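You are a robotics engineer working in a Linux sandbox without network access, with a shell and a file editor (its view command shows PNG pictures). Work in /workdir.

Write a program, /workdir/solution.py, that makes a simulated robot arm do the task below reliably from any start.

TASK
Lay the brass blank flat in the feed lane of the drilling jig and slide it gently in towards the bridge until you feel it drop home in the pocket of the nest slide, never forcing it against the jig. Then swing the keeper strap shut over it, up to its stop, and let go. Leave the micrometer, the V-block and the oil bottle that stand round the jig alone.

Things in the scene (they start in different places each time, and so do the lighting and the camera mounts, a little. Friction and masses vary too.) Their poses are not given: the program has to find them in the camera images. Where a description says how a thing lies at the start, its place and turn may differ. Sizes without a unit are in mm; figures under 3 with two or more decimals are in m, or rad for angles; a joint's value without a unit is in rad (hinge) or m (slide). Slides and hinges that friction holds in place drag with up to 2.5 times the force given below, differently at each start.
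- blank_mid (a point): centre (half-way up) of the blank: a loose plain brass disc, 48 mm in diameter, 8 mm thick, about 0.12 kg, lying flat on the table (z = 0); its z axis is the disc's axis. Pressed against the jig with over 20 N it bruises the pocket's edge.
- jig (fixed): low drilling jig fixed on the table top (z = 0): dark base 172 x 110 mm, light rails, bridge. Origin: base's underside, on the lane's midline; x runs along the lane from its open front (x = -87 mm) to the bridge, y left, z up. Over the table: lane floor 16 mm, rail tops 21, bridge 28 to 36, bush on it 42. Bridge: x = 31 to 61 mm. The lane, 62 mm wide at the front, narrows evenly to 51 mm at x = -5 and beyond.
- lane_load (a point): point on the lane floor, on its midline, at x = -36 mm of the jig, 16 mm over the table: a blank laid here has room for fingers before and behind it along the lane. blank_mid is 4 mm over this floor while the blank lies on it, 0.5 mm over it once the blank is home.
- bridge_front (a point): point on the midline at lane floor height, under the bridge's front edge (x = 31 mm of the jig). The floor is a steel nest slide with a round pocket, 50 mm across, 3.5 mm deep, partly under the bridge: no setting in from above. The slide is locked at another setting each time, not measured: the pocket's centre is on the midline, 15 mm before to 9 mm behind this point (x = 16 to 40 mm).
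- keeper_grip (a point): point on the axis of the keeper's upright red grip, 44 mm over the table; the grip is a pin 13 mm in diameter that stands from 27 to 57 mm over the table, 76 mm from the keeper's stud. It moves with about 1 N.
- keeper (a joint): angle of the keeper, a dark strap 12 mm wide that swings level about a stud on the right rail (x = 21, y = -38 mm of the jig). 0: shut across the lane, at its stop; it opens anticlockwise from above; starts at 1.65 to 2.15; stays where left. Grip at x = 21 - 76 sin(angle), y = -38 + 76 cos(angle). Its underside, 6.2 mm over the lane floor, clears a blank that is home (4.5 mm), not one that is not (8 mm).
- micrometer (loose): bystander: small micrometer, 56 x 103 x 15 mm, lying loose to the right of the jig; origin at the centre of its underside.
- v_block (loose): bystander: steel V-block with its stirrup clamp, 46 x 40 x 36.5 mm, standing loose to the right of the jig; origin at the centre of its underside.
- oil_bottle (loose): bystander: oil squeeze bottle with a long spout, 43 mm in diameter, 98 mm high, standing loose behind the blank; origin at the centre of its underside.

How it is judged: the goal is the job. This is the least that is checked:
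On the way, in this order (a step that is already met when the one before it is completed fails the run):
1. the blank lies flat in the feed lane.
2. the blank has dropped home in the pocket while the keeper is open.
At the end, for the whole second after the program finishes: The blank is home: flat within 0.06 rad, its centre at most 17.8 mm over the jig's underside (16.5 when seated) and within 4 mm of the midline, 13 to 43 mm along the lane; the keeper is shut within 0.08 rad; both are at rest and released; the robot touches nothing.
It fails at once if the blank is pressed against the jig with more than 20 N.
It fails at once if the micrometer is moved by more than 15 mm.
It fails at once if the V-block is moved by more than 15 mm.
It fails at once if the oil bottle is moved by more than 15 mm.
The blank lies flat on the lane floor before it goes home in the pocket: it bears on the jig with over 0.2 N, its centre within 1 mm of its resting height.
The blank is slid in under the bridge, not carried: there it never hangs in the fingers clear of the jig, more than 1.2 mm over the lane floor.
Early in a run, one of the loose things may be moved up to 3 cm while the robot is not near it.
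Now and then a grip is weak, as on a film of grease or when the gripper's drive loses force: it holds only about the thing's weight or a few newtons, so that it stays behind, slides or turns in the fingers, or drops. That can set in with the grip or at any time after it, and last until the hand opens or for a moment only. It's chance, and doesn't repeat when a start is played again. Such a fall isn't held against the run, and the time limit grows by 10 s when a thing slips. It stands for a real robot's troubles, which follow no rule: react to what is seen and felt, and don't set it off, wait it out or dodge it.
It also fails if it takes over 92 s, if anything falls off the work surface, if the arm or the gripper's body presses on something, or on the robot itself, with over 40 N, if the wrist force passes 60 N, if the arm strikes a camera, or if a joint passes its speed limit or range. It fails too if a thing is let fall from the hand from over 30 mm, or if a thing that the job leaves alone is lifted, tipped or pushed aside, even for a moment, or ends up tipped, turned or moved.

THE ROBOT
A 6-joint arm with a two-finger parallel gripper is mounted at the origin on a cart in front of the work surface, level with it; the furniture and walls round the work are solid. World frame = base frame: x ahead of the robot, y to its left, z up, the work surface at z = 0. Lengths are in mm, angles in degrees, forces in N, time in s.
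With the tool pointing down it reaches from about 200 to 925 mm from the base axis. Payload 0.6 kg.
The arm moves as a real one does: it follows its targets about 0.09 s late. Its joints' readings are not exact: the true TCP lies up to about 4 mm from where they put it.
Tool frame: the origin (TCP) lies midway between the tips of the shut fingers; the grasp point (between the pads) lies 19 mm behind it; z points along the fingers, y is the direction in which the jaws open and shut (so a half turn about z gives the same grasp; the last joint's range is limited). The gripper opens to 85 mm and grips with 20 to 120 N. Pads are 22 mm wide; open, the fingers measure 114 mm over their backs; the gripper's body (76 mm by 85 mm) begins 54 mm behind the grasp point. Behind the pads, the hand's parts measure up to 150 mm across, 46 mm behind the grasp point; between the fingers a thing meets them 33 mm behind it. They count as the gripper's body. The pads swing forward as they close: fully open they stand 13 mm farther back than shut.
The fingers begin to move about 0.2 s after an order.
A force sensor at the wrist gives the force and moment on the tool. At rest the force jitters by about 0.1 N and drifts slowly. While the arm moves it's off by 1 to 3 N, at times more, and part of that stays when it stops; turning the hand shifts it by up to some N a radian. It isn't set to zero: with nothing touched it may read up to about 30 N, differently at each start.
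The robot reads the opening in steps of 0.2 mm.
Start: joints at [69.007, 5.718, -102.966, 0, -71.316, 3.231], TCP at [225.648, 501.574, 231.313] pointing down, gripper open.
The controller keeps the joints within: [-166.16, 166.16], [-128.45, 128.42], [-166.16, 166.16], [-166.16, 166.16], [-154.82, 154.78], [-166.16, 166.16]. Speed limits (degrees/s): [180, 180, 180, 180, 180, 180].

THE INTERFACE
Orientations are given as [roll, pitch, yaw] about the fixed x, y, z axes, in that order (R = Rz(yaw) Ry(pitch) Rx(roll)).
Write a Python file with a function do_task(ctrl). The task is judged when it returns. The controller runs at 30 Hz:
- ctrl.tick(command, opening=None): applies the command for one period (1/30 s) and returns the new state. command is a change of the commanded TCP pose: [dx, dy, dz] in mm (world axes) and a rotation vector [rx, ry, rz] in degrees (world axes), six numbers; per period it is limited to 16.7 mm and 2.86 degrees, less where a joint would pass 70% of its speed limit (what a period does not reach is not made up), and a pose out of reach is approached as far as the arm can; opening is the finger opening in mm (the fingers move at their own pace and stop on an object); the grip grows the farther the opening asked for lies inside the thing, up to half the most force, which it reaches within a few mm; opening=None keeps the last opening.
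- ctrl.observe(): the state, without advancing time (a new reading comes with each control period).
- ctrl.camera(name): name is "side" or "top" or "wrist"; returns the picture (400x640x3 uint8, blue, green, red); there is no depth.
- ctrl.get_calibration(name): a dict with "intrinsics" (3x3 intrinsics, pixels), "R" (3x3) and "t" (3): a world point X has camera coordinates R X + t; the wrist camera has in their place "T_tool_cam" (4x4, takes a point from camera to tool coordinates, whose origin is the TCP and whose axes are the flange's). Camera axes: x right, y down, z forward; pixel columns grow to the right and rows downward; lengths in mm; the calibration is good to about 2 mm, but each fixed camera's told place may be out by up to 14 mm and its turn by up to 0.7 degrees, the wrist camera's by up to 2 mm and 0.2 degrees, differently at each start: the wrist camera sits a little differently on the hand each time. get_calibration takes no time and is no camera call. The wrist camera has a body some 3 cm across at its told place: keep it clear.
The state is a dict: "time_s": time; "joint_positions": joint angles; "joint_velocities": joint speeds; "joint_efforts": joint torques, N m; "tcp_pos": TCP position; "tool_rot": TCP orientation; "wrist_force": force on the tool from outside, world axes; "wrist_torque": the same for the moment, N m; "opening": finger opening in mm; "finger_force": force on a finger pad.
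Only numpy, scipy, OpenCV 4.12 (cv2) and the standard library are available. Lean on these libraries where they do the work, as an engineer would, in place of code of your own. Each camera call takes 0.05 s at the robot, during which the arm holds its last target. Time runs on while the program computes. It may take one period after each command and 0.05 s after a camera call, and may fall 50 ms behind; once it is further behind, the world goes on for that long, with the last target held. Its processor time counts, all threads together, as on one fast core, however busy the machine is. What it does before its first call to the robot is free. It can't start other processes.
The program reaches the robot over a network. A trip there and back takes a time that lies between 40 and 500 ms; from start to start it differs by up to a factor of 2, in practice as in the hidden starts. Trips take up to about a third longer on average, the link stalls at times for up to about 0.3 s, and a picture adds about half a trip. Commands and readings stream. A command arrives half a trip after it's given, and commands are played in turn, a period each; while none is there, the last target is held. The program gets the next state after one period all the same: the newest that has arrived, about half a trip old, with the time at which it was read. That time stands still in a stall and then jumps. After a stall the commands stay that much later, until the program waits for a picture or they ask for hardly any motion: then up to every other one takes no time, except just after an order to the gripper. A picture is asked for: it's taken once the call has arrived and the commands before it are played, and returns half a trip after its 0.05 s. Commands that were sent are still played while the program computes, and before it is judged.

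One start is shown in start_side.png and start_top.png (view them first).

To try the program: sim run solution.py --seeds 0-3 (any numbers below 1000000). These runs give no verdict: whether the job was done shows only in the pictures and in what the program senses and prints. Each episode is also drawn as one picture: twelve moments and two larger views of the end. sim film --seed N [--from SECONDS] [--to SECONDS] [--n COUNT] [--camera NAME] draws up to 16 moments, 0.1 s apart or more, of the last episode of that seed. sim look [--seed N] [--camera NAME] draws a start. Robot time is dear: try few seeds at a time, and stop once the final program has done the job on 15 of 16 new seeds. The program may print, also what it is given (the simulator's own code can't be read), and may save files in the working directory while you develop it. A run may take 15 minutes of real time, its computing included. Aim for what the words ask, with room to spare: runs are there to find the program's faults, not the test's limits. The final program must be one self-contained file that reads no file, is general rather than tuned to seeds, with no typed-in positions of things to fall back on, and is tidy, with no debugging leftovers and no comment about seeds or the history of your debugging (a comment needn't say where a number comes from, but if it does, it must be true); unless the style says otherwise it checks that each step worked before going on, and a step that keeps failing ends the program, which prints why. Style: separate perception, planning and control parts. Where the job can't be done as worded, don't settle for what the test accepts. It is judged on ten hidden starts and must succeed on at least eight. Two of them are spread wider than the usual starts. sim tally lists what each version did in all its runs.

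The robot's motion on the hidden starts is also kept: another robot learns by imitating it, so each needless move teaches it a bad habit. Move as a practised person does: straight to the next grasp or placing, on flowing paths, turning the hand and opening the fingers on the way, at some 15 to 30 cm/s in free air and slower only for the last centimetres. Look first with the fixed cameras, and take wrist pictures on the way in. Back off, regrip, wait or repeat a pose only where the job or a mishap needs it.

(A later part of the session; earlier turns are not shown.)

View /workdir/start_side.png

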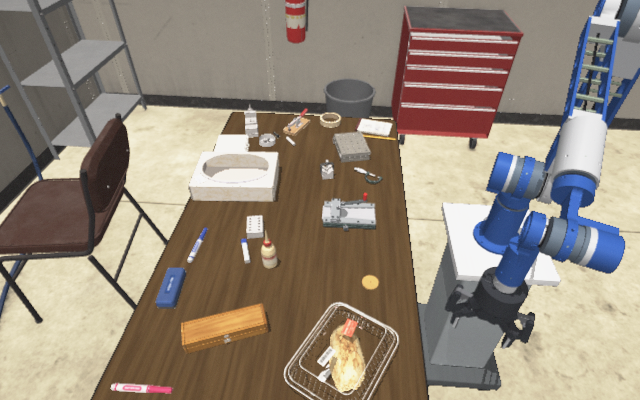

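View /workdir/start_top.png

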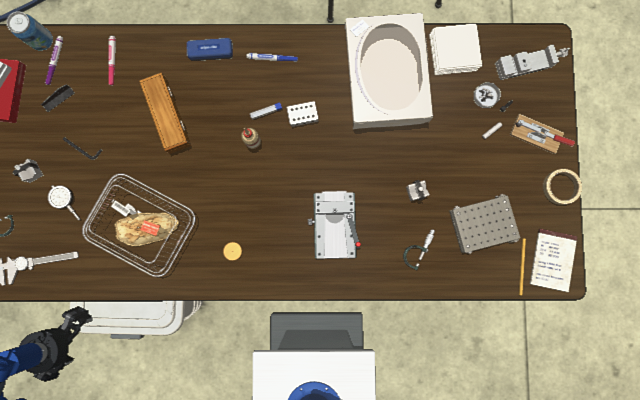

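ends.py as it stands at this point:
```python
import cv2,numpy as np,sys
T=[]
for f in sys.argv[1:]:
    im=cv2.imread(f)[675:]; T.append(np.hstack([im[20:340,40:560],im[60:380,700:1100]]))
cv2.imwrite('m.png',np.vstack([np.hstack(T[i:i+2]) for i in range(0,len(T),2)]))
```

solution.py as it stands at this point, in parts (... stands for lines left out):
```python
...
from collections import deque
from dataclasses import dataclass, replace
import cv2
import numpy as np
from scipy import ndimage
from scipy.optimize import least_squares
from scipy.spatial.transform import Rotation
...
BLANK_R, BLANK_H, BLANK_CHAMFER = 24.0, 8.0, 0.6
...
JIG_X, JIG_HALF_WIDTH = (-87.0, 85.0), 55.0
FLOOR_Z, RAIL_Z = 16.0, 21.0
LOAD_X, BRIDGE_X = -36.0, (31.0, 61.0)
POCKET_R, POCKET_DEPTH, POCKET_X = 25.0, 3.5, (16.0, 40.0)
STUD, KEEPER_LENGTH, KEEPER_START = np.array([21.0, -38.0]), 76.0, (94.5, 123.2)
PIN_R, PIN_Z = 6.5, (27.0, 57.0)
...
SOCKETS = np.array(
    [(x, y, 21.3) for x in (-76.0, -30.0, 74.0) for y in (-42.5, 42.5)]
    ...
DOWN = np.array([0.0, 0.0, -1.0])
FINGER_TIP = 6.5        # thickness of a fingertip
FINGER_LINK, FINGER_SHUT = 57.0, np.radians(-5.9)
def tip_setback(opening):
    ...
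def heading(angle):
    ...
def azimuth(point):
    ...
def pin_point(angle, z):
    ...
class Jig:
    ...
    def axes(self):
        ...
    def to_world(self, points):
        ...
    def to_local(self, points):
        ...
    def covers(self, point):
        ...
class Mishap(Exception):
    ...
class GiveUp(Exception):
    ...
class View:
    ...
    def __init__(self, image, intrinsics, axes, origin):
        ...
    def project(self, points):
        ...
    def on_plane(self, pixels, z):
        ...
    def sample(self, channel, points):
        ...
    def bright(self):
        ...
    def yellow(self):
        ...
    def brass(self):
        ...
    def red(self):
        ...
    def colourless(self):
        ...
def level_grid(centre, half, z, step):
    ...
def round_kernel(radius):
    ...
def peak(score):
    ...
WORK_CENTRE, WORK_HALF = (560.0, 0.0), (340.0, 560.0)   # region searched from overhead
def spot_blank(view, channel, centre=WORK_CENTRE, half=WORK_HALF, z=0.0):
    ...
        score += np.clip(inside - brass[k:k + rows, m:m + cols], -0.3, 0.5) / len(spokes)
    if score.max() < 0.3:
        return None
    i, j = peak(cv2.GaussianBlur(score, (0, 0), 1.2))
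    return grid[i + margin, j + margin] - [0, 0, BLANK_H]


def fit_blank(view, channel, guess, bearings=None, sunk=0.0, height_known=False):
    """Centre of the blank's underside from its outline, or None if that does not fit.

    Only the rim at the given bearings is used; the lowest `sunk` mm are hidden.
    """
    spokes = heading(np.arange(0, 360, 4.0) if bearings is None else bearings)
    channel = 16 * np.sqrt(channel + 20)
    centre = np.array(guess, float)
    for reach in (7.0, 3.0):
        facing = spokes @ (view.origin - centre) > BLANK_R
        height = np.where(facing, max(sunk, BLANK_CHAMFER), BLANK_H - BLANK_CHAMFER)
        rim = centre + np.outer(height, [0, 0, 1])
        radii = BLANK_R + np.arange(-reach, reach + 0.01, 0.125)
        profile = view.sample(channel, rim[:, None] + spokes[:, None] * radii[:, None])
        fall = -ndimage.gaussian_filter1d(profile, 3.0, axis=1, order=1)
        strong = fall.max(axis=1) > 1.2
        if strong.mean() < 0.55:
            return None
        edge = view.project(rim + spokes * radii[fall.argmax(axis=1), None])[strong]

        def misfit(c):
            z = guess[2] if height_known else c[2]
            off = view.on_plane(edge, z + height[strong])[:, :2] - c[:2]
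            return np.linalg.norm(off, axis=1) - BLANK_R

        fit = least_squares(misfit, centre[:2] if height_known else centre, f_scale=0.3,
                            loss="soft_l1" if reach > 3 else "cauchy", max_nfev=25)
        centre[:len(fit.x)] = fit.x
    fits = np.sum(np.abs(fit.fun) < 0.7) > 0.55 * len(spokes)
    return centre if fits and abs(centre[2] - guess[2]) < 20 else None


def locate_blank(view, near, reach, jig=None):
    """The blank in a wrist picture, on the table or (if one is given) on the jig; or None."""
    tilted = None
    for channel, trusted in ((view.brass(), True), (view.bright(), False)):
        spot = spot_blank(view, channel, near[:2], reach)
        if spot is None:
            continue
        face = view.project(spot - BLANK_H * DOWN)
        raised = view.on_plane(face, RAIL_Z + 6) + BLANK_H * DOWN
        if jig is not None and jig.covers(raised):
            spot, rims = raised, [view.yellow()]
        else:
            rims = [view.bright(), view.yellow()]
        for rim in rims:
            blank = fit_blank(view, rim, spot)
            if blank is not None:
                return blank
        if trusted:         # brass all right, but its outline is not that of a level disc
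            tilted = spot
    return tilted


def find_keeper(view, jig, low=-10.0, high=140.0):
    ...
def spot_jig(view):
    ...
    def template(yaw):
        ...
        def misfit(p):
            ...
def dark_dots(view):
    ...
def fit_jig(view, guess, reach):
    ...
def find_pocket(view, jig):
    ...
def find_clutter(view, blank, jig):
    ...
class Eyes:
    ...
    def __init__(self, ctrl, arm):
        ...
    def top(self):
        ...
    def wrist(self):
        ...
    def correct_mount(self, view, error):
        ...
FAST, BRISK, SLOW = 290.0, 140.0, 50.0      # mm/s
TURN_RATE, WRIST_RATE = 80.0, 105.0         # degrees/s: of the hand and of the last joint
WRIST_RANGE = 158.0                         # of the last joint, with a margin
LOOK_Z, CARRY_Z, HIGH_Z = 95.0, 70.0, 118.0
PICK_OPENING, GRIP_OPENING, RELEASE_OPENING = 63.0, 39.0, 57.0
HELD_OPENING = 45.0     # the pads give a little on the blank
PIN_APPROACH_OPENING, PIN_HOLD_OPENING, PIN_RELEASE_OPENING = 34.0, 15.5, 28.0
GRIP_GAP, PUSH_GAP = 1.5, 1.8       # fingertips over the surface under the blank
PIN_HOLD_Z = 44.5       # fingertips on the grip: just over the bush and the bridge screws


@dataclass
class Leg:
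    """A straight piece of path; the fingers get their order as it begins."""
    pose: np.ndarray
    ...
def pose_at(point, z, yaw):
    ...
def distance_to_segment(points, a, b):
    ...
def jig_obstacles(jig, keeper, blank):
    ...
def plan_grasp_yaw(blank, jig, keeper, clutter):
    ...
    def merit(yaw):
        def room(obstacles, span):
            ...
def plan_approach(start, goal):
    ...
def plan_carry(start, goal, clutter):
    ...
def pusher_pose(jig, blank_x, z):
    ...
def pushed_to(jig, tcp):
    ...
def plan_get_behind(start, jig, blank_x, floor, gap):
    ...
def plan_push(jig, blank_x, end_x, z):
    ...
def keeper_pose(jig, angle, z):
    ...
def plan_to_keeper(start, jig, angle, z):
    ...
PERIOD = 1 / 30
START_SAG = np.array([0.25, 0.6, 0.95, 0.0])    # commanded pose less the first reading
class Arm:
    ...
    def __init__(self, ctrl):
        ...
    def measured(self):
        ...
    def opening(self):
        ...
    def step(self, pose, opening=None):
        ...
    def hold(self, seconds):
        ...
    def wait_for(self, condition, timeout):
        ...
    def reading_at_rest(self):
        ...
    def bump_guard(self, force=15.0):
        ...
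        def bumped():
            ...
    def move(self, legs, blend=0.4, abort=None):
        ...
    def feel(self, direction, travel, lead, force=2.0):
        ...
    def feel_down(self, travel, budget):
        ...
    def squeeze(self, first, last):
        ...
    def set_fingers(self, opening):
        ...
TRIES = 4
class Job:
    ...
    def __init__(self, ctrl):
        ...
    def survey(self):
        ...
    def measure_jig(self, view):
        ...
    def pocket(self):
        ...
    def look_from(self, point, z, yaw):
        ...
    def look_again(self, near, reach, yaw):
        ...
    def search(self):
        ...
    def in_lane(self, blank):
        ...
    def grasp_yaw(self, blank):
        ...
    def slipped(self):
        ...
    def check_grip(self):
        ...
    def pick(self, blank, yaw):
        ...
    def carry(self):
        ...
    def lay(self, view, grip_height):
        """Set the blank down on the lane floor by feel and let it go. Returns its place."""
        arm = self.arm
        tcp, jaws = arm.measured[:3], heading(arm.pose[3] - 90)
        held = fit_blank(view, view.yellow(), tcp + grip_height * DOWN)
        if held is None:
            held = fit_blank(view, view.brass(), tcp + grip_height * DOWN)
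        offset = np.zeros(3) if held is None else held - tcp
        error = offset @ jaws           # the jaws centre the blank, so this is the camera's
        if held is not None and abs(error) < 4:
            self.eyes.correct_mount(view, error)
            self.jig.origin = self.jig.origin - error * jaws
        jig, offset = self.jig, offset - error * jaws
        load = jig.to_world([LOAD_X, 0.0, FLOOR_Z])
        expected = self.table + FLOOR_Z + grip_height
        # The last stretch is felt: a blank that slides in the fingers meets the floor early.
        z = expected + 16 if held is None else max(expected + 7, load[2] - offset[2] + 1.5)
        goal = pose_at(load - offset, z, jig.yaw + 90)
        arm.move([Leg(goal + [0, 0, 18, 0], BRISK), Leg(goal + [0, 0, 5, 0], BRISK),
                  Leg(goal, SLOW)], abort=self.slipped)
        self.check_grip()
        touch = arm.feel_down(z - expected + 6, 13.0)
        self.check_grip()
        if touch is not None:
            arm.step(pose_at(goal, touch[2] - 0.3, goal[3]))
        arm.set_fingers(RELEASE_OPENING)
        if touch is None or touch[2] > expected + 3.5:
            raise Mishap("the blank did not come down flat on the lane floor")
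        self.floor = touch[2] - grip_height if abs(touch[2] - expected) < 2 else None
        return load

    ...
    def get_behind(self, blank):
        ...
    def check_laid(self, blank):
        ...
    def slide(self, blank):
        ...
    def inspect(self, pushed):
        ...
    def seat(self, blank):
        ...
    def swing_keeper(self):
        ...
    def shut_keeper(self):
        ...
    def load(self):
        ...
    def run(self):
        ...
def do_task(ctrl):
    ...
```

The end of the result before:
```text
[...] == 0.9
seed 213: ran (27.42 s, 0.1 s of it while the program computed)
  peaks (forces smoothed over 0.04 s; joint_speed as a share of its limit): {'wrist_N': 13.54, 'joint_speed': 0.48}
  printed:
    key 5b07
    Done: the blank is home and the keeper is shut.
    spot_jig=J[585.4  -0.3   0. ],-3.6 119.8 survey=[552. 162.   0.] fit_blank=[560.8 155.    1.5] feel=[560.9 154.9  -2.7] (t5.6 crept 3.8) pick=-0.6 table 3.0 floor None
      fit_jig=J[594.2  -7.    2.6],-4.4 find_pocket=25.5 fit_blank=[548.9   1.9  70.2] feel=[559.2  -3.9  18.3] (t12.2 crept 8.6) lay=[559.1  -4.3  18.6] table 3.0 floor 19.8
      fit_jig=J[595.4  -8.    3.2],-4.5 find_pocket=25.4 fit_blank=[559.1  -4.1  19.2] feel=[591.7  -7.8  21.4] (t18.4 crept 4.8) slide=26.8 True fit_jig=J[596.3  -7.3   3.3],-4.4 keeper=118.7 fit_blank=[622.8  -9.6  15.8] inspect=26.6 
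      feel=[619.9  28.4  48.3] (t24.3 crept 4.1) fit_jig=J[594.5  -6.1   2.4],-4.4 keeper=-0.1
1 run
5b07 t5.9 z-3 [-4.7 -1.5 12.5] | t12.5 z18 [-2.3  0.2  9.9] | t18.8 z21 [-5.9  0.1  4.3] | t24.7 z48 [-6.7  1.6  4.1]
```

```bash
cd /workdir; python3 - <<'E'
s=open('solution.py').read()
def rep(a,b):
    global s
    assert s.count(a)==1,(s.count(a),a)
    s=s.replace(a,b)
rep('''        self.floor = touch[2] - grip_height if abs(touch[2] - expected) < 2 else None
''','''        # Unless this agrees with the table's height, the blank has slid in the fingers.
        agrees = abs(touch[2] - expected) < 0.9
        self.floor = (touch[2] + expected) / 2 - grip_height if agrees else None
''')
rep("GRIP_GAP, PUSH_GAP = 1.5, 1.8       # fingertips over the surface under the blank\n","GRIP_GAP = 1.5          # fingertips over the surface under the blank\nPUSH_GAP = 2.0          # the rib on a finger's back must clear the blank's top\n")
open('solution.py','w').write(s)
E
sim run solution.py --seeds 300-307 > o1.txt; grep -v "drawn\|printed" o1.txt
```

```text
seed 300: ran (26.64 s, 0.15 s of it while the program computed)
  peaks (forces smoothed over 0.04 s; joint_speed as a share of its limit): {'wrist_N': 11.15, 'joint_speed': 0.52}
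    Done: the blank is home and the keeper is shut.
seed 301: ran (28.7 s, 0.11 s of it while the program computed)
  peaks (forces smoothed over 0.04 s; joint_speed as a share of its limit): {'wrist_N': 11.07, 'joint_speed': 0.48}
    Done: the blank is home and the keeper is shut.
seed 302: ran (43.96 s, 0.12 s of it while the program computed)
  peaks (forces smoothed over 0.04 s; joint_speed as a share of its limit): {'wrist_N': 14.72, 'joint_speed': 0.48}
    Trying again: the blank did not come down flat on the lane floor.
    Done: the blank is home and the keeper is shut.
seed 303: ran (28.67 s, 0.1 s of it while the program computed)
  peaks (forces smoothed over 0.04 s; joint_speed as a share of its limit): {'wrist_N': 15.38, 'joint_speed': 0.48}
    Done: the blank is home and the keeper is shut.
seed 304: ran (28.5 s, 0.1 s of it while the program computed)
  peaks (forces smoothed over 0.04 s; joint_speed as a share of its limit): {'wrist_N': 17.23, 'joint_speed': 0.49}
    Done: the blank is home and the keeper is shut.
seed 305: ran (26.21 s, 0.12 s of it while the program computed)
  peaks (forces smoothed over 0.04 s; joint_speed as a share of its limit): {'wrist_N': 12.57, 'joint_speed': 0.49}
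    Done: the blank is home and the keeper is shut.
seed 306: ran (30.32 s, 0.12 s of it while the program computed)
  peaks (forces smoothed over 0.04 s; joint_speed as a share of its limit): {'wrist_N': 10.79, 'joint_speed': 0.49}
    Done: the blank is home and the keeper is shut.
seed 307: ran (27.77 s, 0.11 s of it while the program computed)
  peaks (forces smoothed over 0.04 s; joint_speed as a share of its limit): {'wrist_N': 10.7, 'joint_speed': 0.47}
    Done: the blank is home and the keeper is shut.
8 run
```

```bash
cd /workdir; sim film --seed 302 --from 6 --to 32 --n 16 --camera wrist; cp $(ls -t pics/part_*_302.png | head -1) m.png
```

View /workdir/m.png

```text
picture: /workdir/pics/part_3_302.png
```

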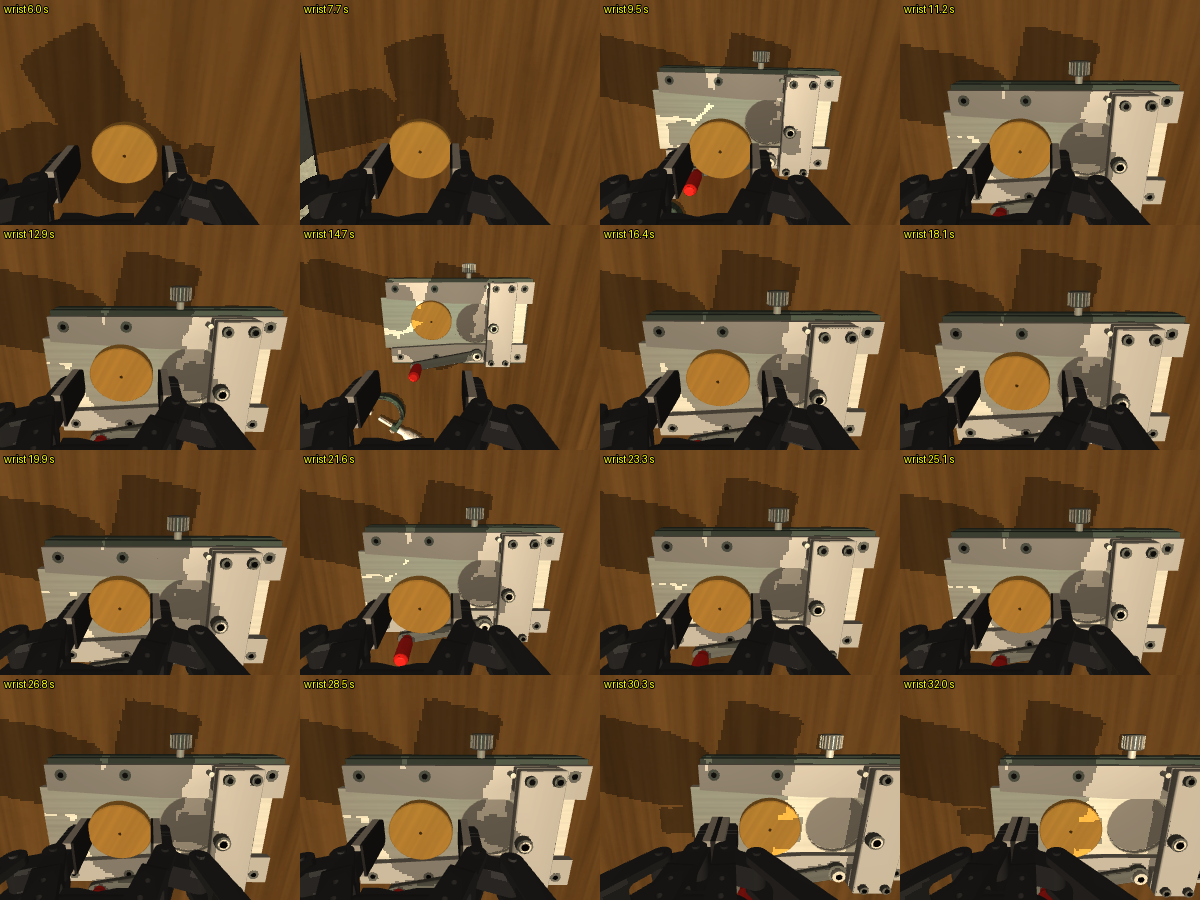

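```bash
cd /workdir; cat solution.py rec.txt > dev.py; sim run dev.py --seeds 302 | tee out.txt; k=$(grep key\  out.txt | head -1| awk '{print $2}'); python3 - <<E
import pickle,cv2,numpy as np
p=pickle.load(open('d/r_$k.pkl','rb'))[1]
a=p[2][1][190:340,180:330].astype(np.float32);b=p[1][1][140:290,200:350].astype(np.float32)
y=lambda a:np.repeat(np.clip(3*(a[...,1]-a[...,0]),0,255)[...,None],3,2)
r=lambda a:np.repeat(np.clip(2*(a[...,2]-a[...,0]),0,255)[...,None],3,2)
cv2.imwrite('m.png',cv2.resize(np.vstack([np.hstack([a,y(a),r(a)]),np.hstack([b,y(b),r(b)])]).astype(np.uint8),None,fx=3,fy=3,interpolation=cv2.INTER_CUBIC))
print(p[2][1][205:228,255].tolist())
E
```

View /workdir/m.png

```text
seed 302: ran (41.76 s, 0.17 s of it while the program computed)
  peaks (forces smoothed over 0.04 s; joint_speed as a share of its limit): {'wrist_N': 14.72, 'joint_speed': 0.48}
  printed:
    key 0110
    Trying again: the blank did not come down flat on the lane floor.
    Done: the blank is home and the keeper is shut.
    spot_jig=J[ 532.2 -141.5    0. ],2.3 103.1 survey=[422. 192.   0.] fit_blank=[382.1 176.2  -7.2] feel=[382.2 176.3  -3.7] (t5.7 crept 4.2) pick=-0.4 table 2.1 floor None
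      fit_jig=J[ 517.  -136.     2.4],1.0 find_pocket=20.8 fit_blank=[ 493.8 -144.    63.4] feel=[ 483.5 -135.2   22.3] (t11.9 crept 5.6) fit_jig=J[ 519.6 -136.3    2.3],1.1 find_pocket=20.3 fit_blank=[ 484.7 -131.9   17.3] feel=[ 484.7 -132.    12.4] (t18.8 crept 9.2) pick=-0.8 table 2.1 floor None
      fit_jig=J[ 519.  -136.4    2.2],1.1 find_pocket=20.4 fit_blank=None fit_blank=None feel=[ 483.3 -137.1   16.8] (t27.6 crept 17.7) lay=[ 483.  -137.    18.2] table 2.1 floor 17.9
      fit_jig=J[ 518.9 -137.1    2.9],1.0 find_pocket=20.3 fit_blank=[ 484.5 -139.5   18.9] feel=[ 509.  -137.2   19.7] (t33.1 crept 3.7) slide=20.5 True fit_jig=J[ 516.5 -136.5    1.9],1.1 keeper=101.7 fit_blank=[ 538.3 -136.6   14.4] inspect=21.8 
      feel=[538.8 -98.8  46.4] (t38.6 crept 3.0) fit_jig=J[ 515.3 -132.5    1.7],1.1 keeper=0.0
seed 302 drawn, picture: /workdir/pics/film_52_302.png
1 run
[[178, 201, 202], [67, 102, 128], [58, 94, 124], [54, 91, 118], [53, 90, 119], [59, 93, 123], [63, 114, 155], [76, 142, 193], [79, 145, 196], [86, 161, 213], [90, 167, 218], [89, 170, 220], [88, 167, 219], [92, 171, 223], [86, 168, 219], [90, 171, 222], [89, 169, 221], [88, 170, 222], [88, 169, 221], [89, 168, 222], [87, 169, 223], [89, 169, 222], [87, 166, 221]]
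```

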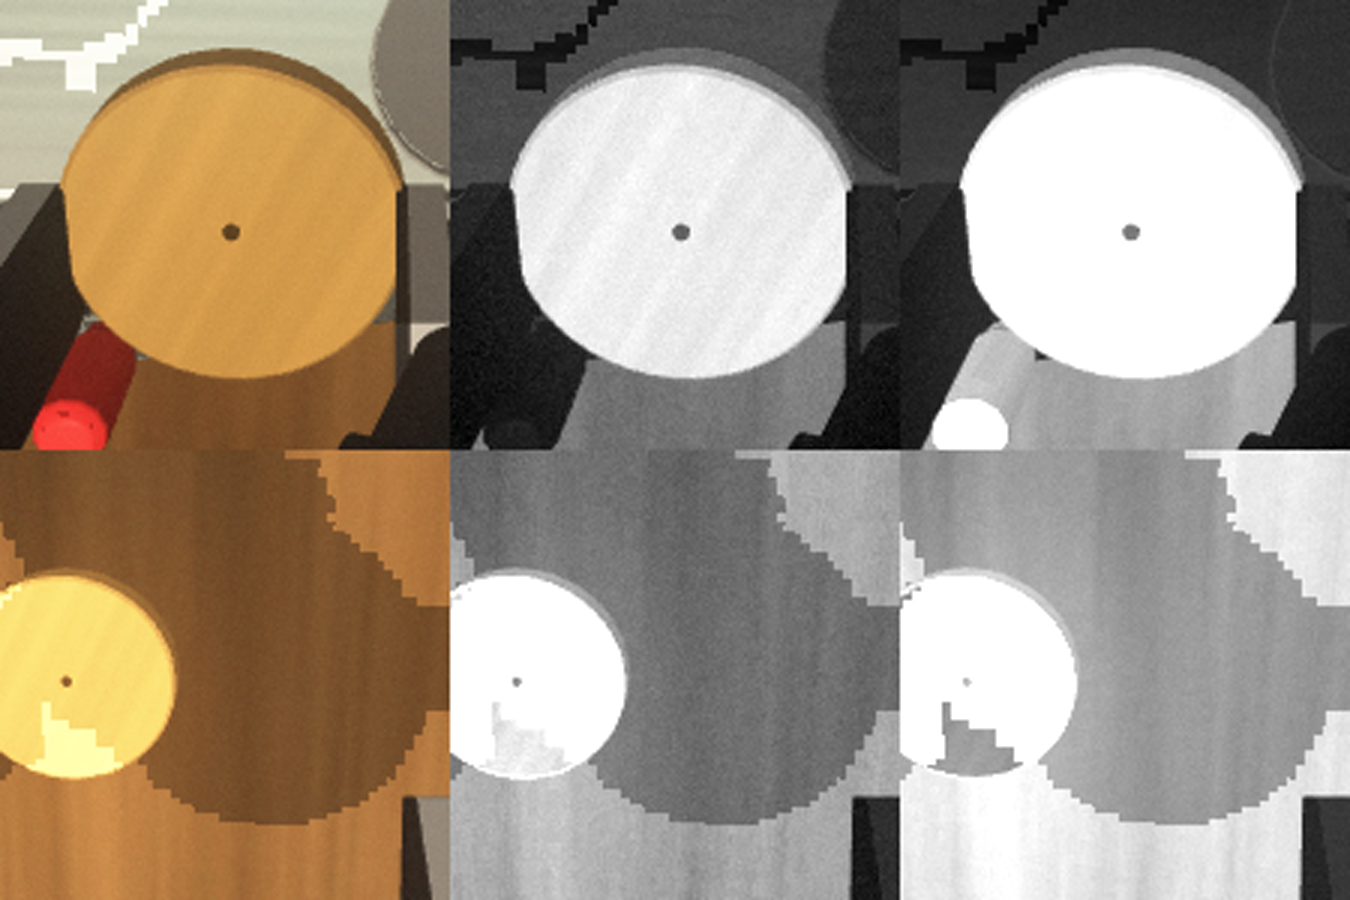

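```bash
cd /workdir; cp solution.py old.py; python3 - <<'E'
s=open('solution.py').read()
def rep(a,b):
    global s
    assert s.count(a)==1,(s.count(a),a)
    s=s.replace(a,b)
a=s.index("def fit_blank");b=s.index("def locate_blank")
s=s[:a]+'''def fit_outline(view, channel, guess, spokes, near_height, height_known):
    """Fit the blank to edges in the picture, taking those on the side that faces the camera
    to lie `near_height` over its underside. Returns its centre and how well it fits, 0 to 1."""
    centre = np.array(guess, float)
    for reach in (7.0, 3.0):
        facing = spokes @ (view.origin - centre) > BLANK_R
        height = np.where(facing, near_height, BLANK_H - BLANK_CHAMFER)
        rim = centre + np.outer(height, [0, 0, 1])
        radii = BLANK_R + np.arange(-reach, reach + 0.01, 0.125)
        profile = view.sample(channel, rim[:, None] + spokes[:, None] * radii[:, None])
        fall = -ndimage.gaussian_filter1d(profile, 3.0, axis=1, order=1)
        strong = fall.max(axis=1) > 1.2
        if strong.mean() < 0.55:
            return centre, 0.0
        edge = view.project(rim + spokes * radii[fall.argmax(axis=1), None])[strong]

        def misfit(c):
            z = guess[2] if height_known else c[2]
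            off = view.on_plane(edge, z + height[strong])[:, :2] - c[:2]
            return np.linalg.norm(off, axis=1) - BLANK_R

        fit = least_squares(misfit, centre[:2] if height_known else centre, f_scale=0.3,
                            loss="soft_l1" if reach > 3 else "cauchy", max_nfev=25)
        centre[:len(fit.x)] = fit.x
    if np.sum(np.abs(fit.fun) < 0.7) < 0.55 * len(spokes) or abs(centre[2] - guess[2]) > 20:
        return centre, 0.0
    return centre, np.sum(1 / (1 + (fit.fun / 0.25) ** 2)) / len(spokes)


def fit_blank(view, channel, guess, bearings=None, sunk=0.0, height_known=False):
    """Centre of the blank's underside from its outline, or None if that does not fit.

    Only the rim at the given bearings is used; the lowest `sunk` mm are hidden. The light
    decides whether the foot or the top of the near wall shows as the edge, so both are tried.
    """
    spokes = heading(np.arange(0, 360, 4.0) if bearings is None else bearings)
    channel = 16 * np.sqrt(channel + 20)
    centre, quality = max((fit_outline(view, channel, guess, spokes, height, height_known)
                           for height in (max(sunk, BLANK_CHAMFER), BLANK_H - BLANK_CHAMFER)),
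                          key=lambda fit: fit[1])
    return centre if quality > 0 else None


def fit_held_blank(view, guess, yaw):
    """The same for a blank in the fingers, whose pads hide two stretches of its rim."""
    bearings = yaw + np.concatenate([np.arange(-60, 61, 3.0), np.arange(125, 236, 3.0)])
    for channel in (view.yellow(), view.brass()):
        blank = fit_blank(view, channel, guess, bearings)
        if blank is not None:
            return blank
    return None


'''+s[b:]
rep('''        held = fit_blank(view, view.yellow(), tcp + grip_height * DOWN)
        if held is None:
            held = fit_blank(view, view.brass(), tcp + grip_height * DOWN)
''','''        held = fit_held_blank(view, tcp + grip_height * DOWN, arm.pose[3])
''')
open('solution.py','w').write(s)
E
cat > t5.py <<'E'
import pickle,glob,numpy as np,cv2
import solution as N, old as O
from solution import *
np.set_printoptions(precision=1,suppress=True,linewidth=200,sign=' ',floatmode='fixed')
def mark(v,c):
    g=level_grid(c[:2],6,c[2]+8,.1);a=v.sample(cv2.morphologyEx(v.image[...,1].copy(),cv2.MORPH_BLACKHAT,round_kernel(5)),g)
    return g[peak(cv2.GaussianBlur(a,(0,0),5))]
def err(v,c,z0): return 'None'.ljust(16) if c is None else str(np.r_[(c-mark(v,c))[:2],c[2]-z0])
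for f in sorted(glob.glob('d/r_*.pkl')):
    log,pics=pickle.load(open(f,'rb'));V=[View(*p[1:5]) for p in pics]
    r=spot_blank(V[0],V[0].brass());J=spot_jig(V[0])[0]
    o=[f[4:8],'table']+[err(V[1],M.locate_blank(V[1],r,70.),2.5) for M in(O,N)]
    for v,p in zip(V[2:],pics[2:]):
        s=p[5];t=s['tcp_pos']
        if 44<s['opening']<46:
            g=t+[0,0,.7];o+=['| held',err(v,O.fit_blank(v,v.yellow(),g),g[2]),err(v,fit_held_blank(v,g,s['tool_rot'][2]),g[2])]
        if s['opening']<1:
            j=fit_jig(v,J,55);g=j.to_world([j.to_local(t)[0]+37.5,0,16])
            o+=['| lane']+[err(v,M.fit_blank(v,v.yellow(),g,j.yaw+np.arange(-60,181,3.),2.,True),g[2]) for M in(O,N)]
        if 33<s['opening']<37 and s['tool_rot'][2]<60:
            j=fit_jig(v,J,55);pk=find_pocket(V[2],fit_jig(V[2],J,55) or J)
            if pk: o+=['| home']+[f"{j.to_local(M.fit_blank(v,v.yellow(),j.to_world([pk+1,0,12.5]),j.yaw+np.arange(125,236,2.),3.5,True))[0]-pk:.1f}" if M.fit_blank(v,v.yellow(),j.to_world([pk+1,0,12.5]),j.yaw+np.arange(125,236,2.),3.5,True) is not None else 'None' for M in(O,N)]
    print(*o)
E
python3 t5.py
```

```text
0110 table [-0.5 -0.8 -9.7] [-0.0  0.2 -2.2] | held [-0.1 -1.0 -7.5] [-0.0  0.2 -1.5] | held None             [ 0.1  0.8 -6.2] | lane [ 0.1 -2.0  0.0] [-0.1  0.0  0.0] | home 1.0 1.0
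12ec table [-0.0  0.1 -1.8] [-0.0  0.1 -1.8] | held [ 0.1  0.1 -1.8] [ 0.1  0.1 -1.7] | lane [-0.0  0.3  0.0] [-0.0  0.3  0.0] | home 1.4 1.4
1a11 table [-0.0  0.1 -1.7] [-0.0  0.4  0.6] | held [ 6.0 -5.9 -3.6] [-0.6  6.0  2.1] | lane [-2.1  6.0  0.0] [-2.1  6.0  0.0] | home 1.3 1.3
5857 table [-0.0  0.1 -0.6] [-0.0  0.1 -0.6] | held [-0.0  0.2 -0.5] [-0.0  0.2 -0.4] | lane [-0.1  0.3  0.0] [-0.1  0.3  0.0] | home 0.6 0.6
5b07 table [ 0.1  0.0 -1.0] [ 0.1  0.0 -1.0] | held [ 0.1  0.2 -1.0] [ 0.1  0.2 -0.9] | lane [-0.0  0.4  0.0] [-0.0  0.4  0.0] | home 1.1 1.1
6176 table [-0.0 -0.5 -3.6] [-0.0 -0.0 -0.6] | held [ 0.1  0.0 -1.8] [ 0.1  0.0 -1.7] | lane [-0.0  0.3  0.0] [-0.0  0.3  0.0] | home 1.5 1.5
61f2 table [-0.1  0.0 -0.7] [-0.0  0.3  1.2] | held [ 0.1  0.2 -0.6] [-0.0  0.2 -0.4] | lane [-0.1  0.3  0.0] [-0.1  0.3  0.0] | home 1.2 1.2
625b table [-0.2 -0.3 -5.5] [-0.0  0.1 -2.3] | held [ 0.1  0.1 -3.0] [ 0.1  0.1 -2.8] | lane [-0.1  0.3  0.0] [-0.1  0.3  0.0] | home 1.2 1.2
82dd table [ 0.2  0.1 -3.2] [ 0.2  0.1 -3.2] | held [ 0.2  0.2 -2.4] [ 0.1  0.2 -2.4] | lane [-0.0  0.2  0.0] [-0.0  0.2  0.0] | home None None
9fbf table [ 0.2 -0.0 -0.5] [-0.0  0.2  1.2] | lane [ 0.3 -2.0  0.0] [-0.1  0.1  0.0] | home 0.9 0.9
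a442 table [-0.0 -0.2 -0.8] [-0.0  0.1  0.9] | held [ 0.1  0.1 -0.8] [ 0.1  0.1 -0.6] | lane [-0.4  0.4  0.0] [-0.4  0.4  0.0] | home 1.1 1.1
a9f9 table [ 0.1  0.1 -1.0] [ 0.1  0.1 -1.0] | held [-0.8  0.9 -7.4] [ 0.5  2.2 -2.6] | lane [-0.1  0.2  0.0] [-0.1  0.2  0.0] | home 1.1 1.1
b15d table [ 0.1  0.1  1.1] [ 0.1  0.1  1.1] | held [ 0.1  0.1  0.9] [ 0.1  0.2  0.9] | lane [-0.0  0.3  0.0] [-0.0  0.3  0.0] | home 0.8 0.8
c9a3 table [-0.2 -0.1 -3.3] [ 0.1  0.1 -1.3] | held [ 0.1  0.2 -1.4] [ 0.1  0.2 -1.3] | lane [-0.0  0.3  0.0] [-0.0  0.3  0.0] | home 1.3 1.3
d1ae table [-0.0  0.1 -1.0] [-0.0  0.1 -1.0] | held [ 0.1  0.1 -1.6] [ 0.1  0.2 -1.5] | lane [-0.0  0.3  0.0] [-0.0  0.3  0.0] | home None None | home 1.1 1.1
d8f6 table [-0.0  0.0 -0.6] [-0.0  0.0 -0.6] | held [ 0.1  0.1 -0.9] [ 0.1  0.1 -0.8] | lane [-0.0  0.3  0.0] [-0.0  0.3  0.0]
df5b table [-0.0  0.1 -1.6] [-0.0  0.1 -1.6] | held [ 0.1  0.2 -2.0] [ 0.1  0.2 -1.9] | lane [-0.0  0.3  0.0] [-0.0  0.3  0.0] | home 1.2 1.2
ea4b table [-0.0 -0.3 -2.3] [ 0.2  0.2  0.8] | held [ 0.1  0.2  0.2] [ 0.1  0.2  0.3] | lane [-0.1  0.4  0.0] [-0.1  0.4  0.0] | home 1.2 1.2
```

```bash
cd /workdir; awk 'length>100' solution.py; sim run solution.py --seeds 302 | grep -v "drawn\|printed"; sim run solution.py --seeds 400-407 > o1.txt; grep -v "drawn\|printed" o1.txt; python3 ends.py $(grep drawn o1.txt | awk '{print $NF}')
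```

View /workdir/m.png

```text
seed 302: ran (27.15 s, 0.1 s of it while the program computed)
  peaks (forces smoothed over 0.04 s; joint_speed as a share of its limit): {'wrist_N': 15.03, 'joint_speed': 0.48}
    Done: the blank is home and the keeper is shut.
1 run
seed 400: ran (26.49 s, 0.1 s of it while the program computed)
  peaks (forces smoothed over 0.04 s; joint_speed as a share of its limit): {'wrist_N': 12.65, 'joint_speed': 0.47}
    Done: the blank is home and the keeper is shut.
seed 401: ran (30.77 s, 0.15 s of it while the program computed)
  peaks (forces smoothed over 0.04 s; joint_speed as a share of its limit): {'wrist_N': 13.34, 'joint_speed': 0.49}
    Done: the blank is home and the keeper is shut.
seed 402: ran (25.31 s, 0.1 s of it while the program computed)
  peaks (forces smoothed over 0.04 s; joint_speed as a share of its limit): {'wrist_N': 11.89, 'joint_speed': 0.48}
    Done: the blank is home and the keeper is shut.
seed 403: ran (27.36 s, 0.11 s of it while the program computed)
  peaks (forces smoothed over 0.04 s; joint_speed as a share of its limit): {'wrist_N': 9.84, 'joint_speed': 0.48}
    Done: the blank is home and the keeper is shut.
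seed 404: ran (24.81 s, 0.09 s of it while the program computed)
  peaks (forces smoothed over 0.04 s; joint_speed as a share of its limit): {'wrist_N': 12.97, 'joint_speed': 0.48}
    Done: the blank is home and the keeper is shut.
seed 405: ran (27.27 s, 0.09 s of it while the program computed)
  peaks (forces smoothed over 0.04 s; joint_speed as a share of its limit): {'wrist_N': 10.81, 'joint_speed': 0.48}
    Done: the blank is home and the keeper is shut.
seed 406: ran (26.14 s, 0.1 s of it while the program computed)
  peaks (forces smoothed over 0.04 s; joint_speed as a share of its limit): {'wrist_N': 10.54, 'joint_speed': 0.49}
    Done: the blank is home and the keeper is shut.
seed 407: ran (25.32 s, 0.11 s of it while the program computed)
  peaks (forces smoothed over 0.04 s; joint_speed as a share of its limit): {'wrist_N': 12.15, 'joint_speed': 0.47}
    Done: the blank is home and the keeper is shut.
8 run
```

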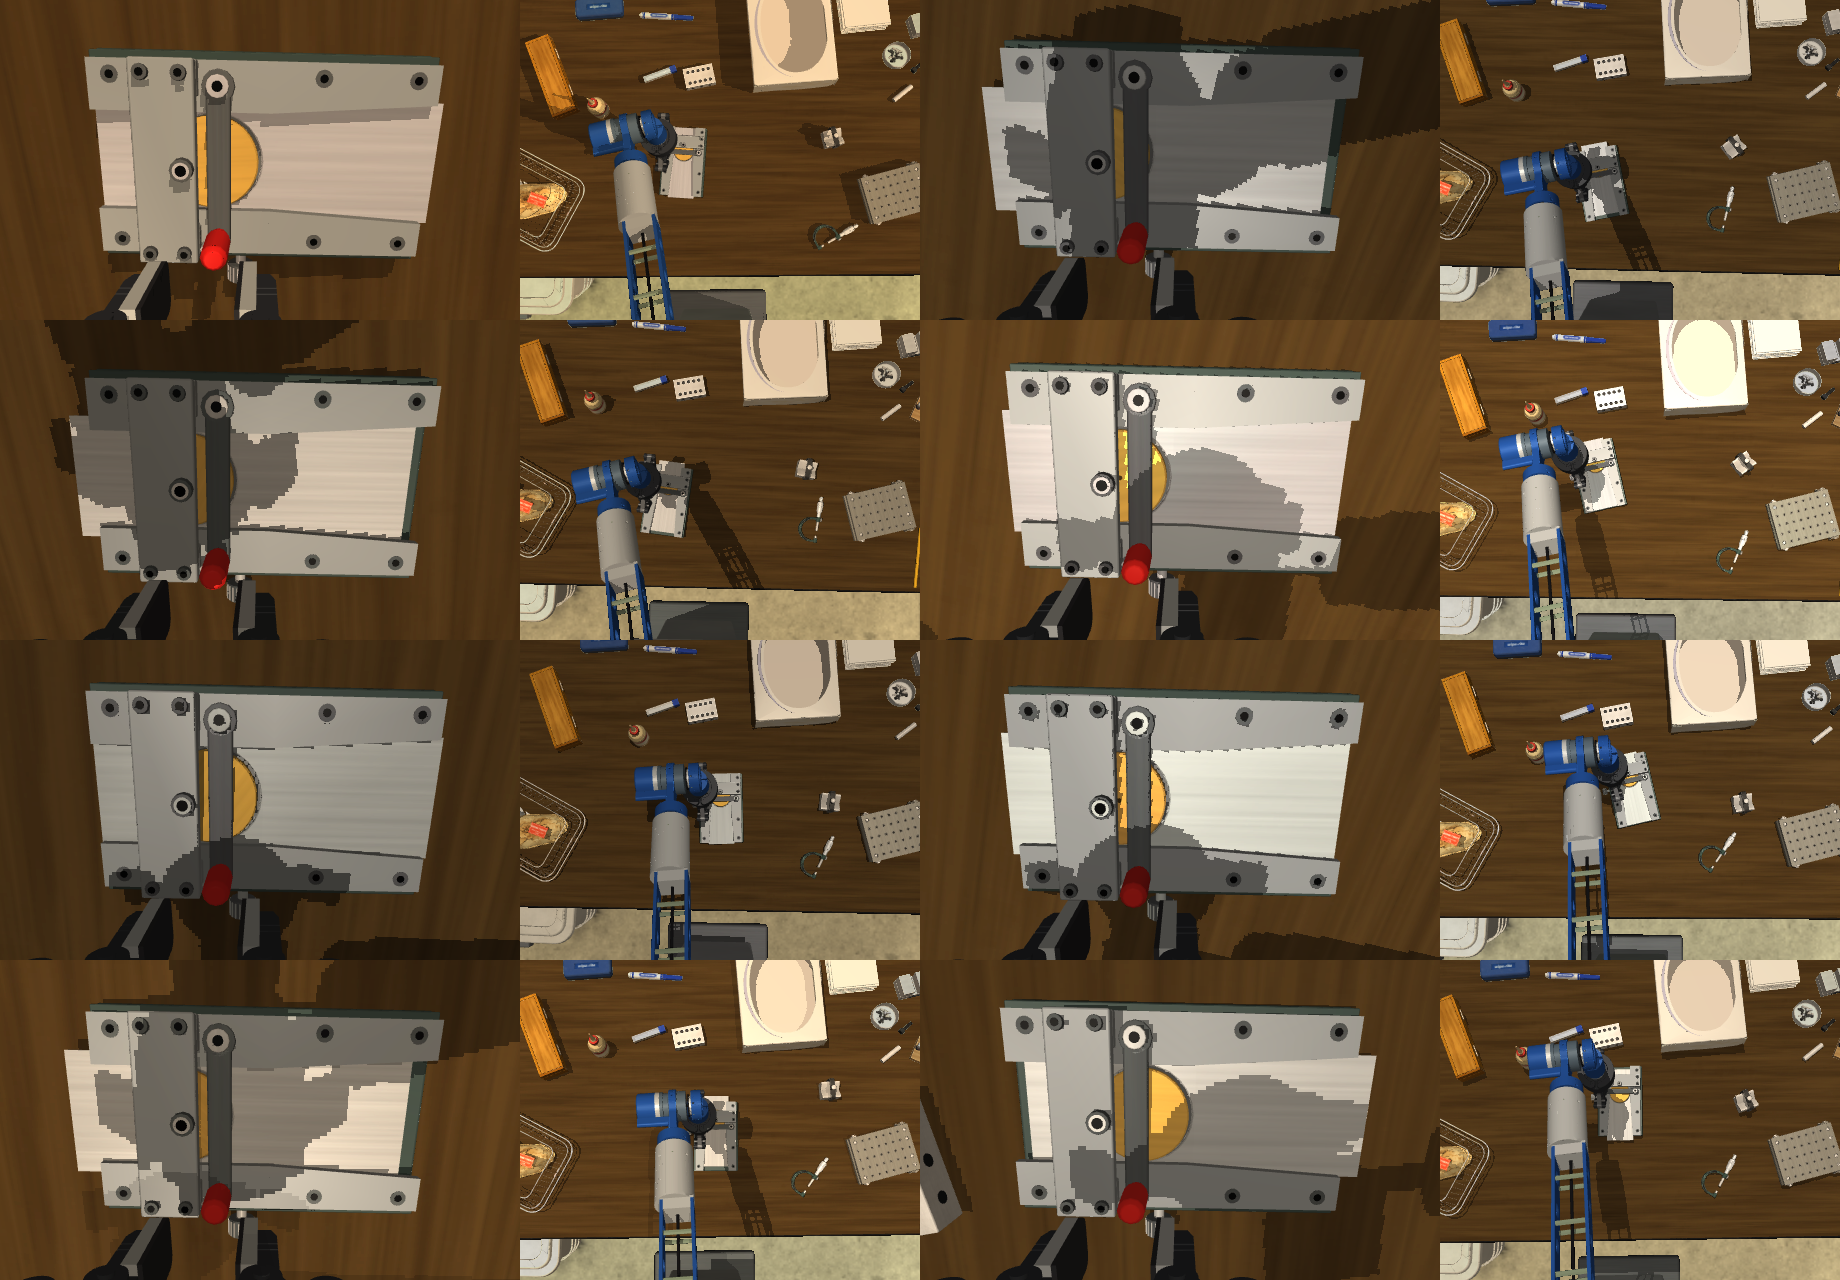

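```bash
cd /workdir; sim run solution.py --seeds 408-415 > o1.txt; grep -v "drawn\|printed" o1.txt; python3 ends.py $(grep drawn o1.txt | awk '{print $NF}'); sim tally | tail -4
```

View /workdir/m.png

```text
seed 408: ran (25.81 s, 0.12 s of it while the program computed)
  peaks (forces smoothed over 0.04 s; joint_speed as a share of its limit): {'wrist_N': 14.38, 'joint_speed': 0.49}
    Done: the blank is home and the keeper is shut.
seed 409: ran (25.31 s, 0.12 s of it while the program computed)
  peaks (forces smoothed over 0.04 s; joint_speed as a share of its limit): {'wrist_N': 12.61, 'joint_speed': 0.48}
    Done: the blank is home and the keeper is shut.
seed 410: ran (32.16 s, 0.12 s of it while the program computed)
  peaks (forces smoothed over 0.04 s; joint_speed as a share of its limit): {'wrist_N': 13.58, 'joint_speed': 0.49}
    Done: the blank is home and the keeper is shut.
seed 411: ran (24.61 s, 0.11 s of it while the program computed)
  peaks (forces smoothed over 0.04 s; joint_speed as a share of its limit): {'wrist_N': 13.25, 'joint_speed': 0.48}
    Done: the blank is home and the keeper is shut.
seed 412: ran (25.49 s, 0.11 s of it while the program computed)
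  peaks (forces smoothed over 0.04 s; joint_speed as a share of its limit): {'wrist_N': 14.28, 'joint_speed': 0.48}
    Done: the blank is home and the keeper is shut.
seed 413: ran (25.94 s, 0.15 s of it while the program computed)
  peaks (forces smoothed over 0.04 s; joint_speed as a share of its limit): {'wrist_N': 13.77, 'joint_speed': 0.48}
    Done: the blank is home and the keeper is shut.
seed 414: ran (29.21 s, 0.12 s of it while the program computed)
  peaks (forces smoothed over 0.04 s; joint_speed as a share of its limit): {'wrist_N': 14.3, 'joint_speed': 0.49}
    Done: the blank is home and the keeper is shut.
seed 415: ran (32.02 s, 0.12 s of it while the program computed)
  peaks (forces smoothed over 0.04 s; joint_speed as a share of its limit): {'wrist_N': 11.4, 'joint_speed': 0.49}
    Trying again: the blank slipped from the fingers.
    Done: the blank is home and the keeper is shut.
8 run
version 20, inj.py: 1 runs, on seeds 213; peak wrist force 14 N, highest fall 0 mm, largest shift of a thing to be left alone 0 mm
version 21, solution.py: 8 runs, on seeds 300-307; peak wrist force 17 N, highest fall 0 mm, largest shift of a thing to be left alone 0 mm
version 22, dev.py: 1 runs, on seeds 302; peak wrist force 15 N, highest fall 0 mm, largest shift of a thing to be left alone 0 mm
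version 23, solution.py as it stands: 17 runs, on seeds 302,400-415; peak wrist force 15 N, highest fall 1 mm, largest shift of a thing to be left alone 0 mm
```

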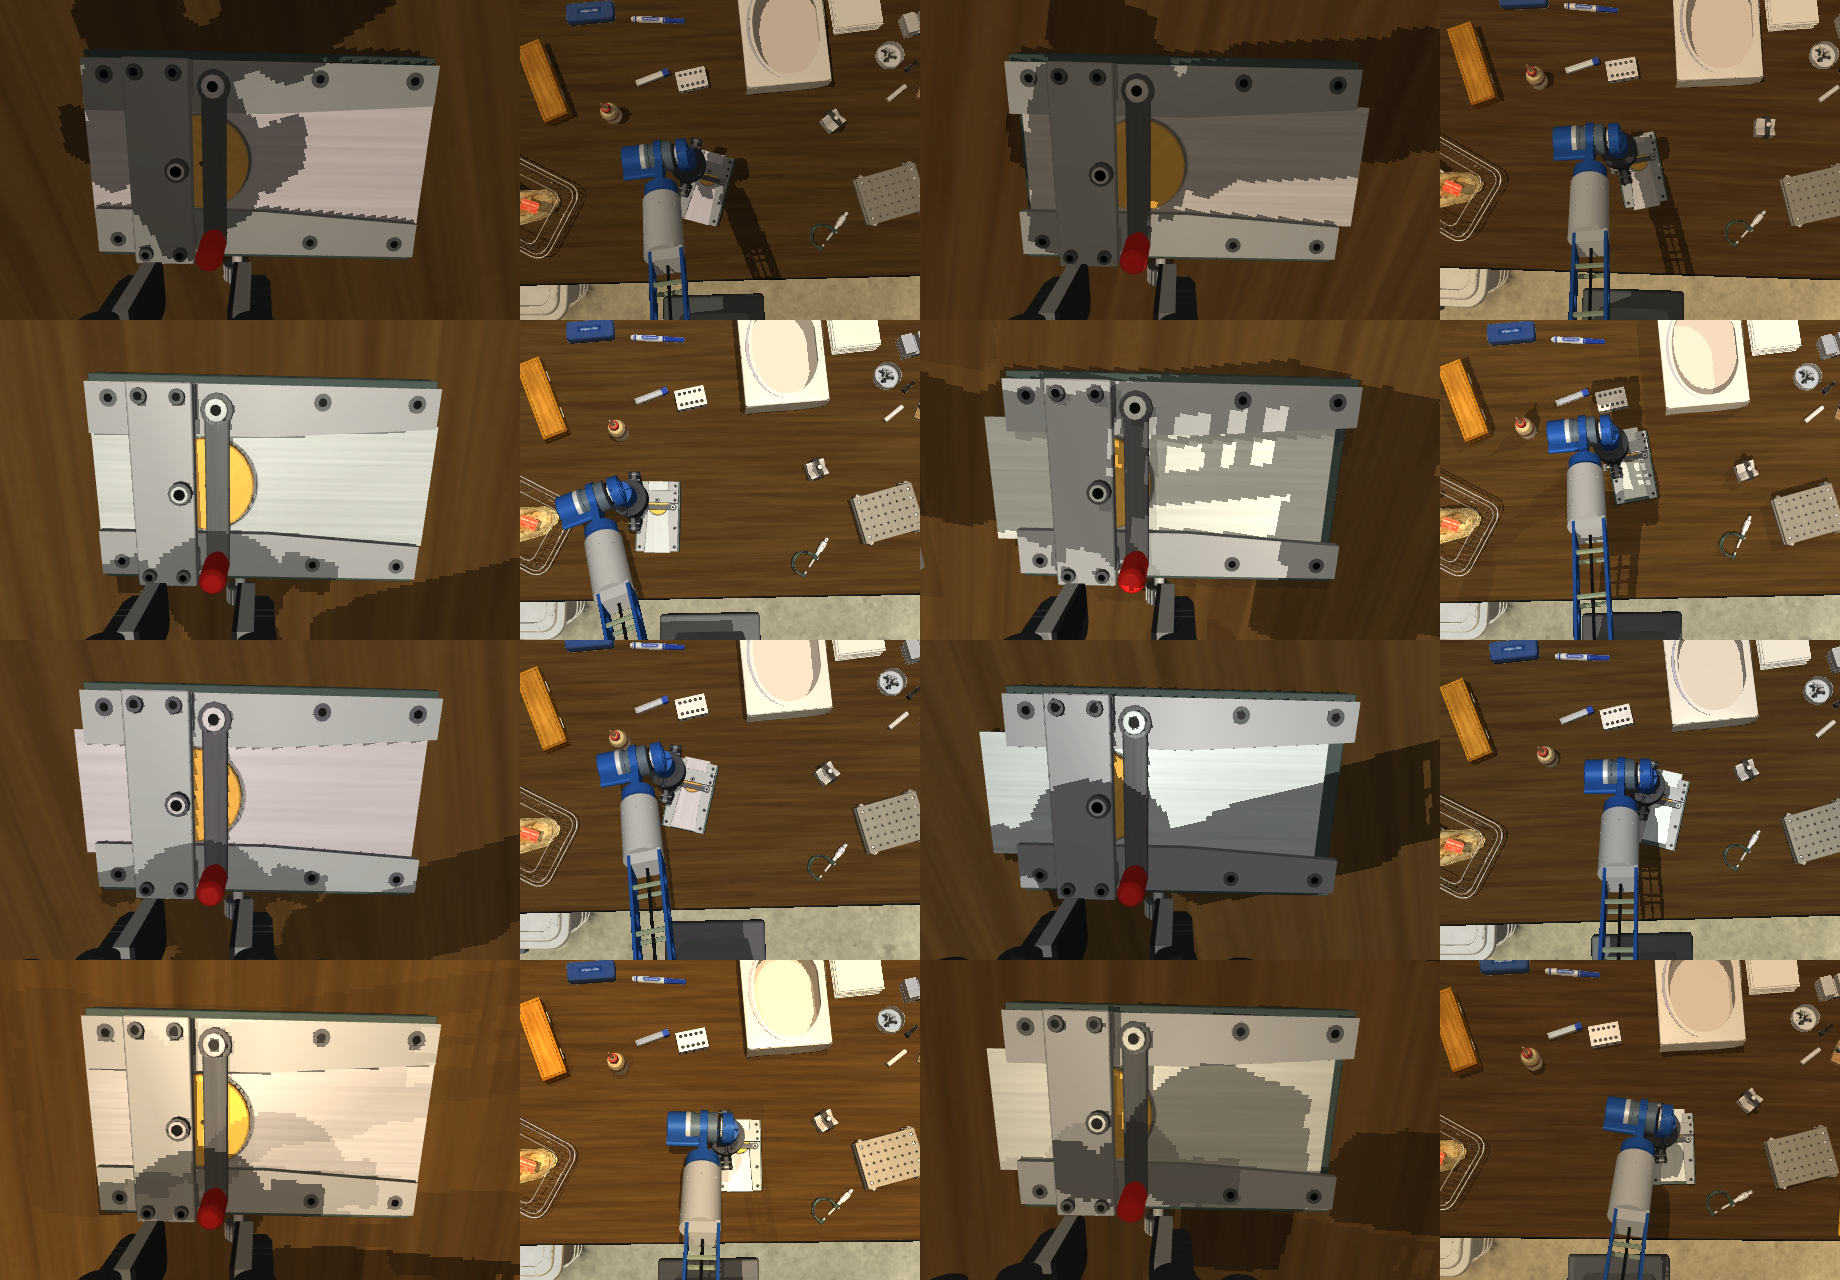

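```bash
cd /workdir; rm -rf a.py t*.py p0.py p1.py pk.py lg.py show.py ends.py dev.py inj* rec.txt old.py o1.txt out.txt m.png d __pycache__; ls; python3 -B -c "import solution"; sim tally | tail -1
```

```text
pics
solution.py
start_side.png
start_top.png
version 23, solution.py as it stands: 17 runs, on seeds 302,400-415; peak wrist force 15 N, highest fall 1 mm, largest shift of a thing to be left alone 0 mm
```

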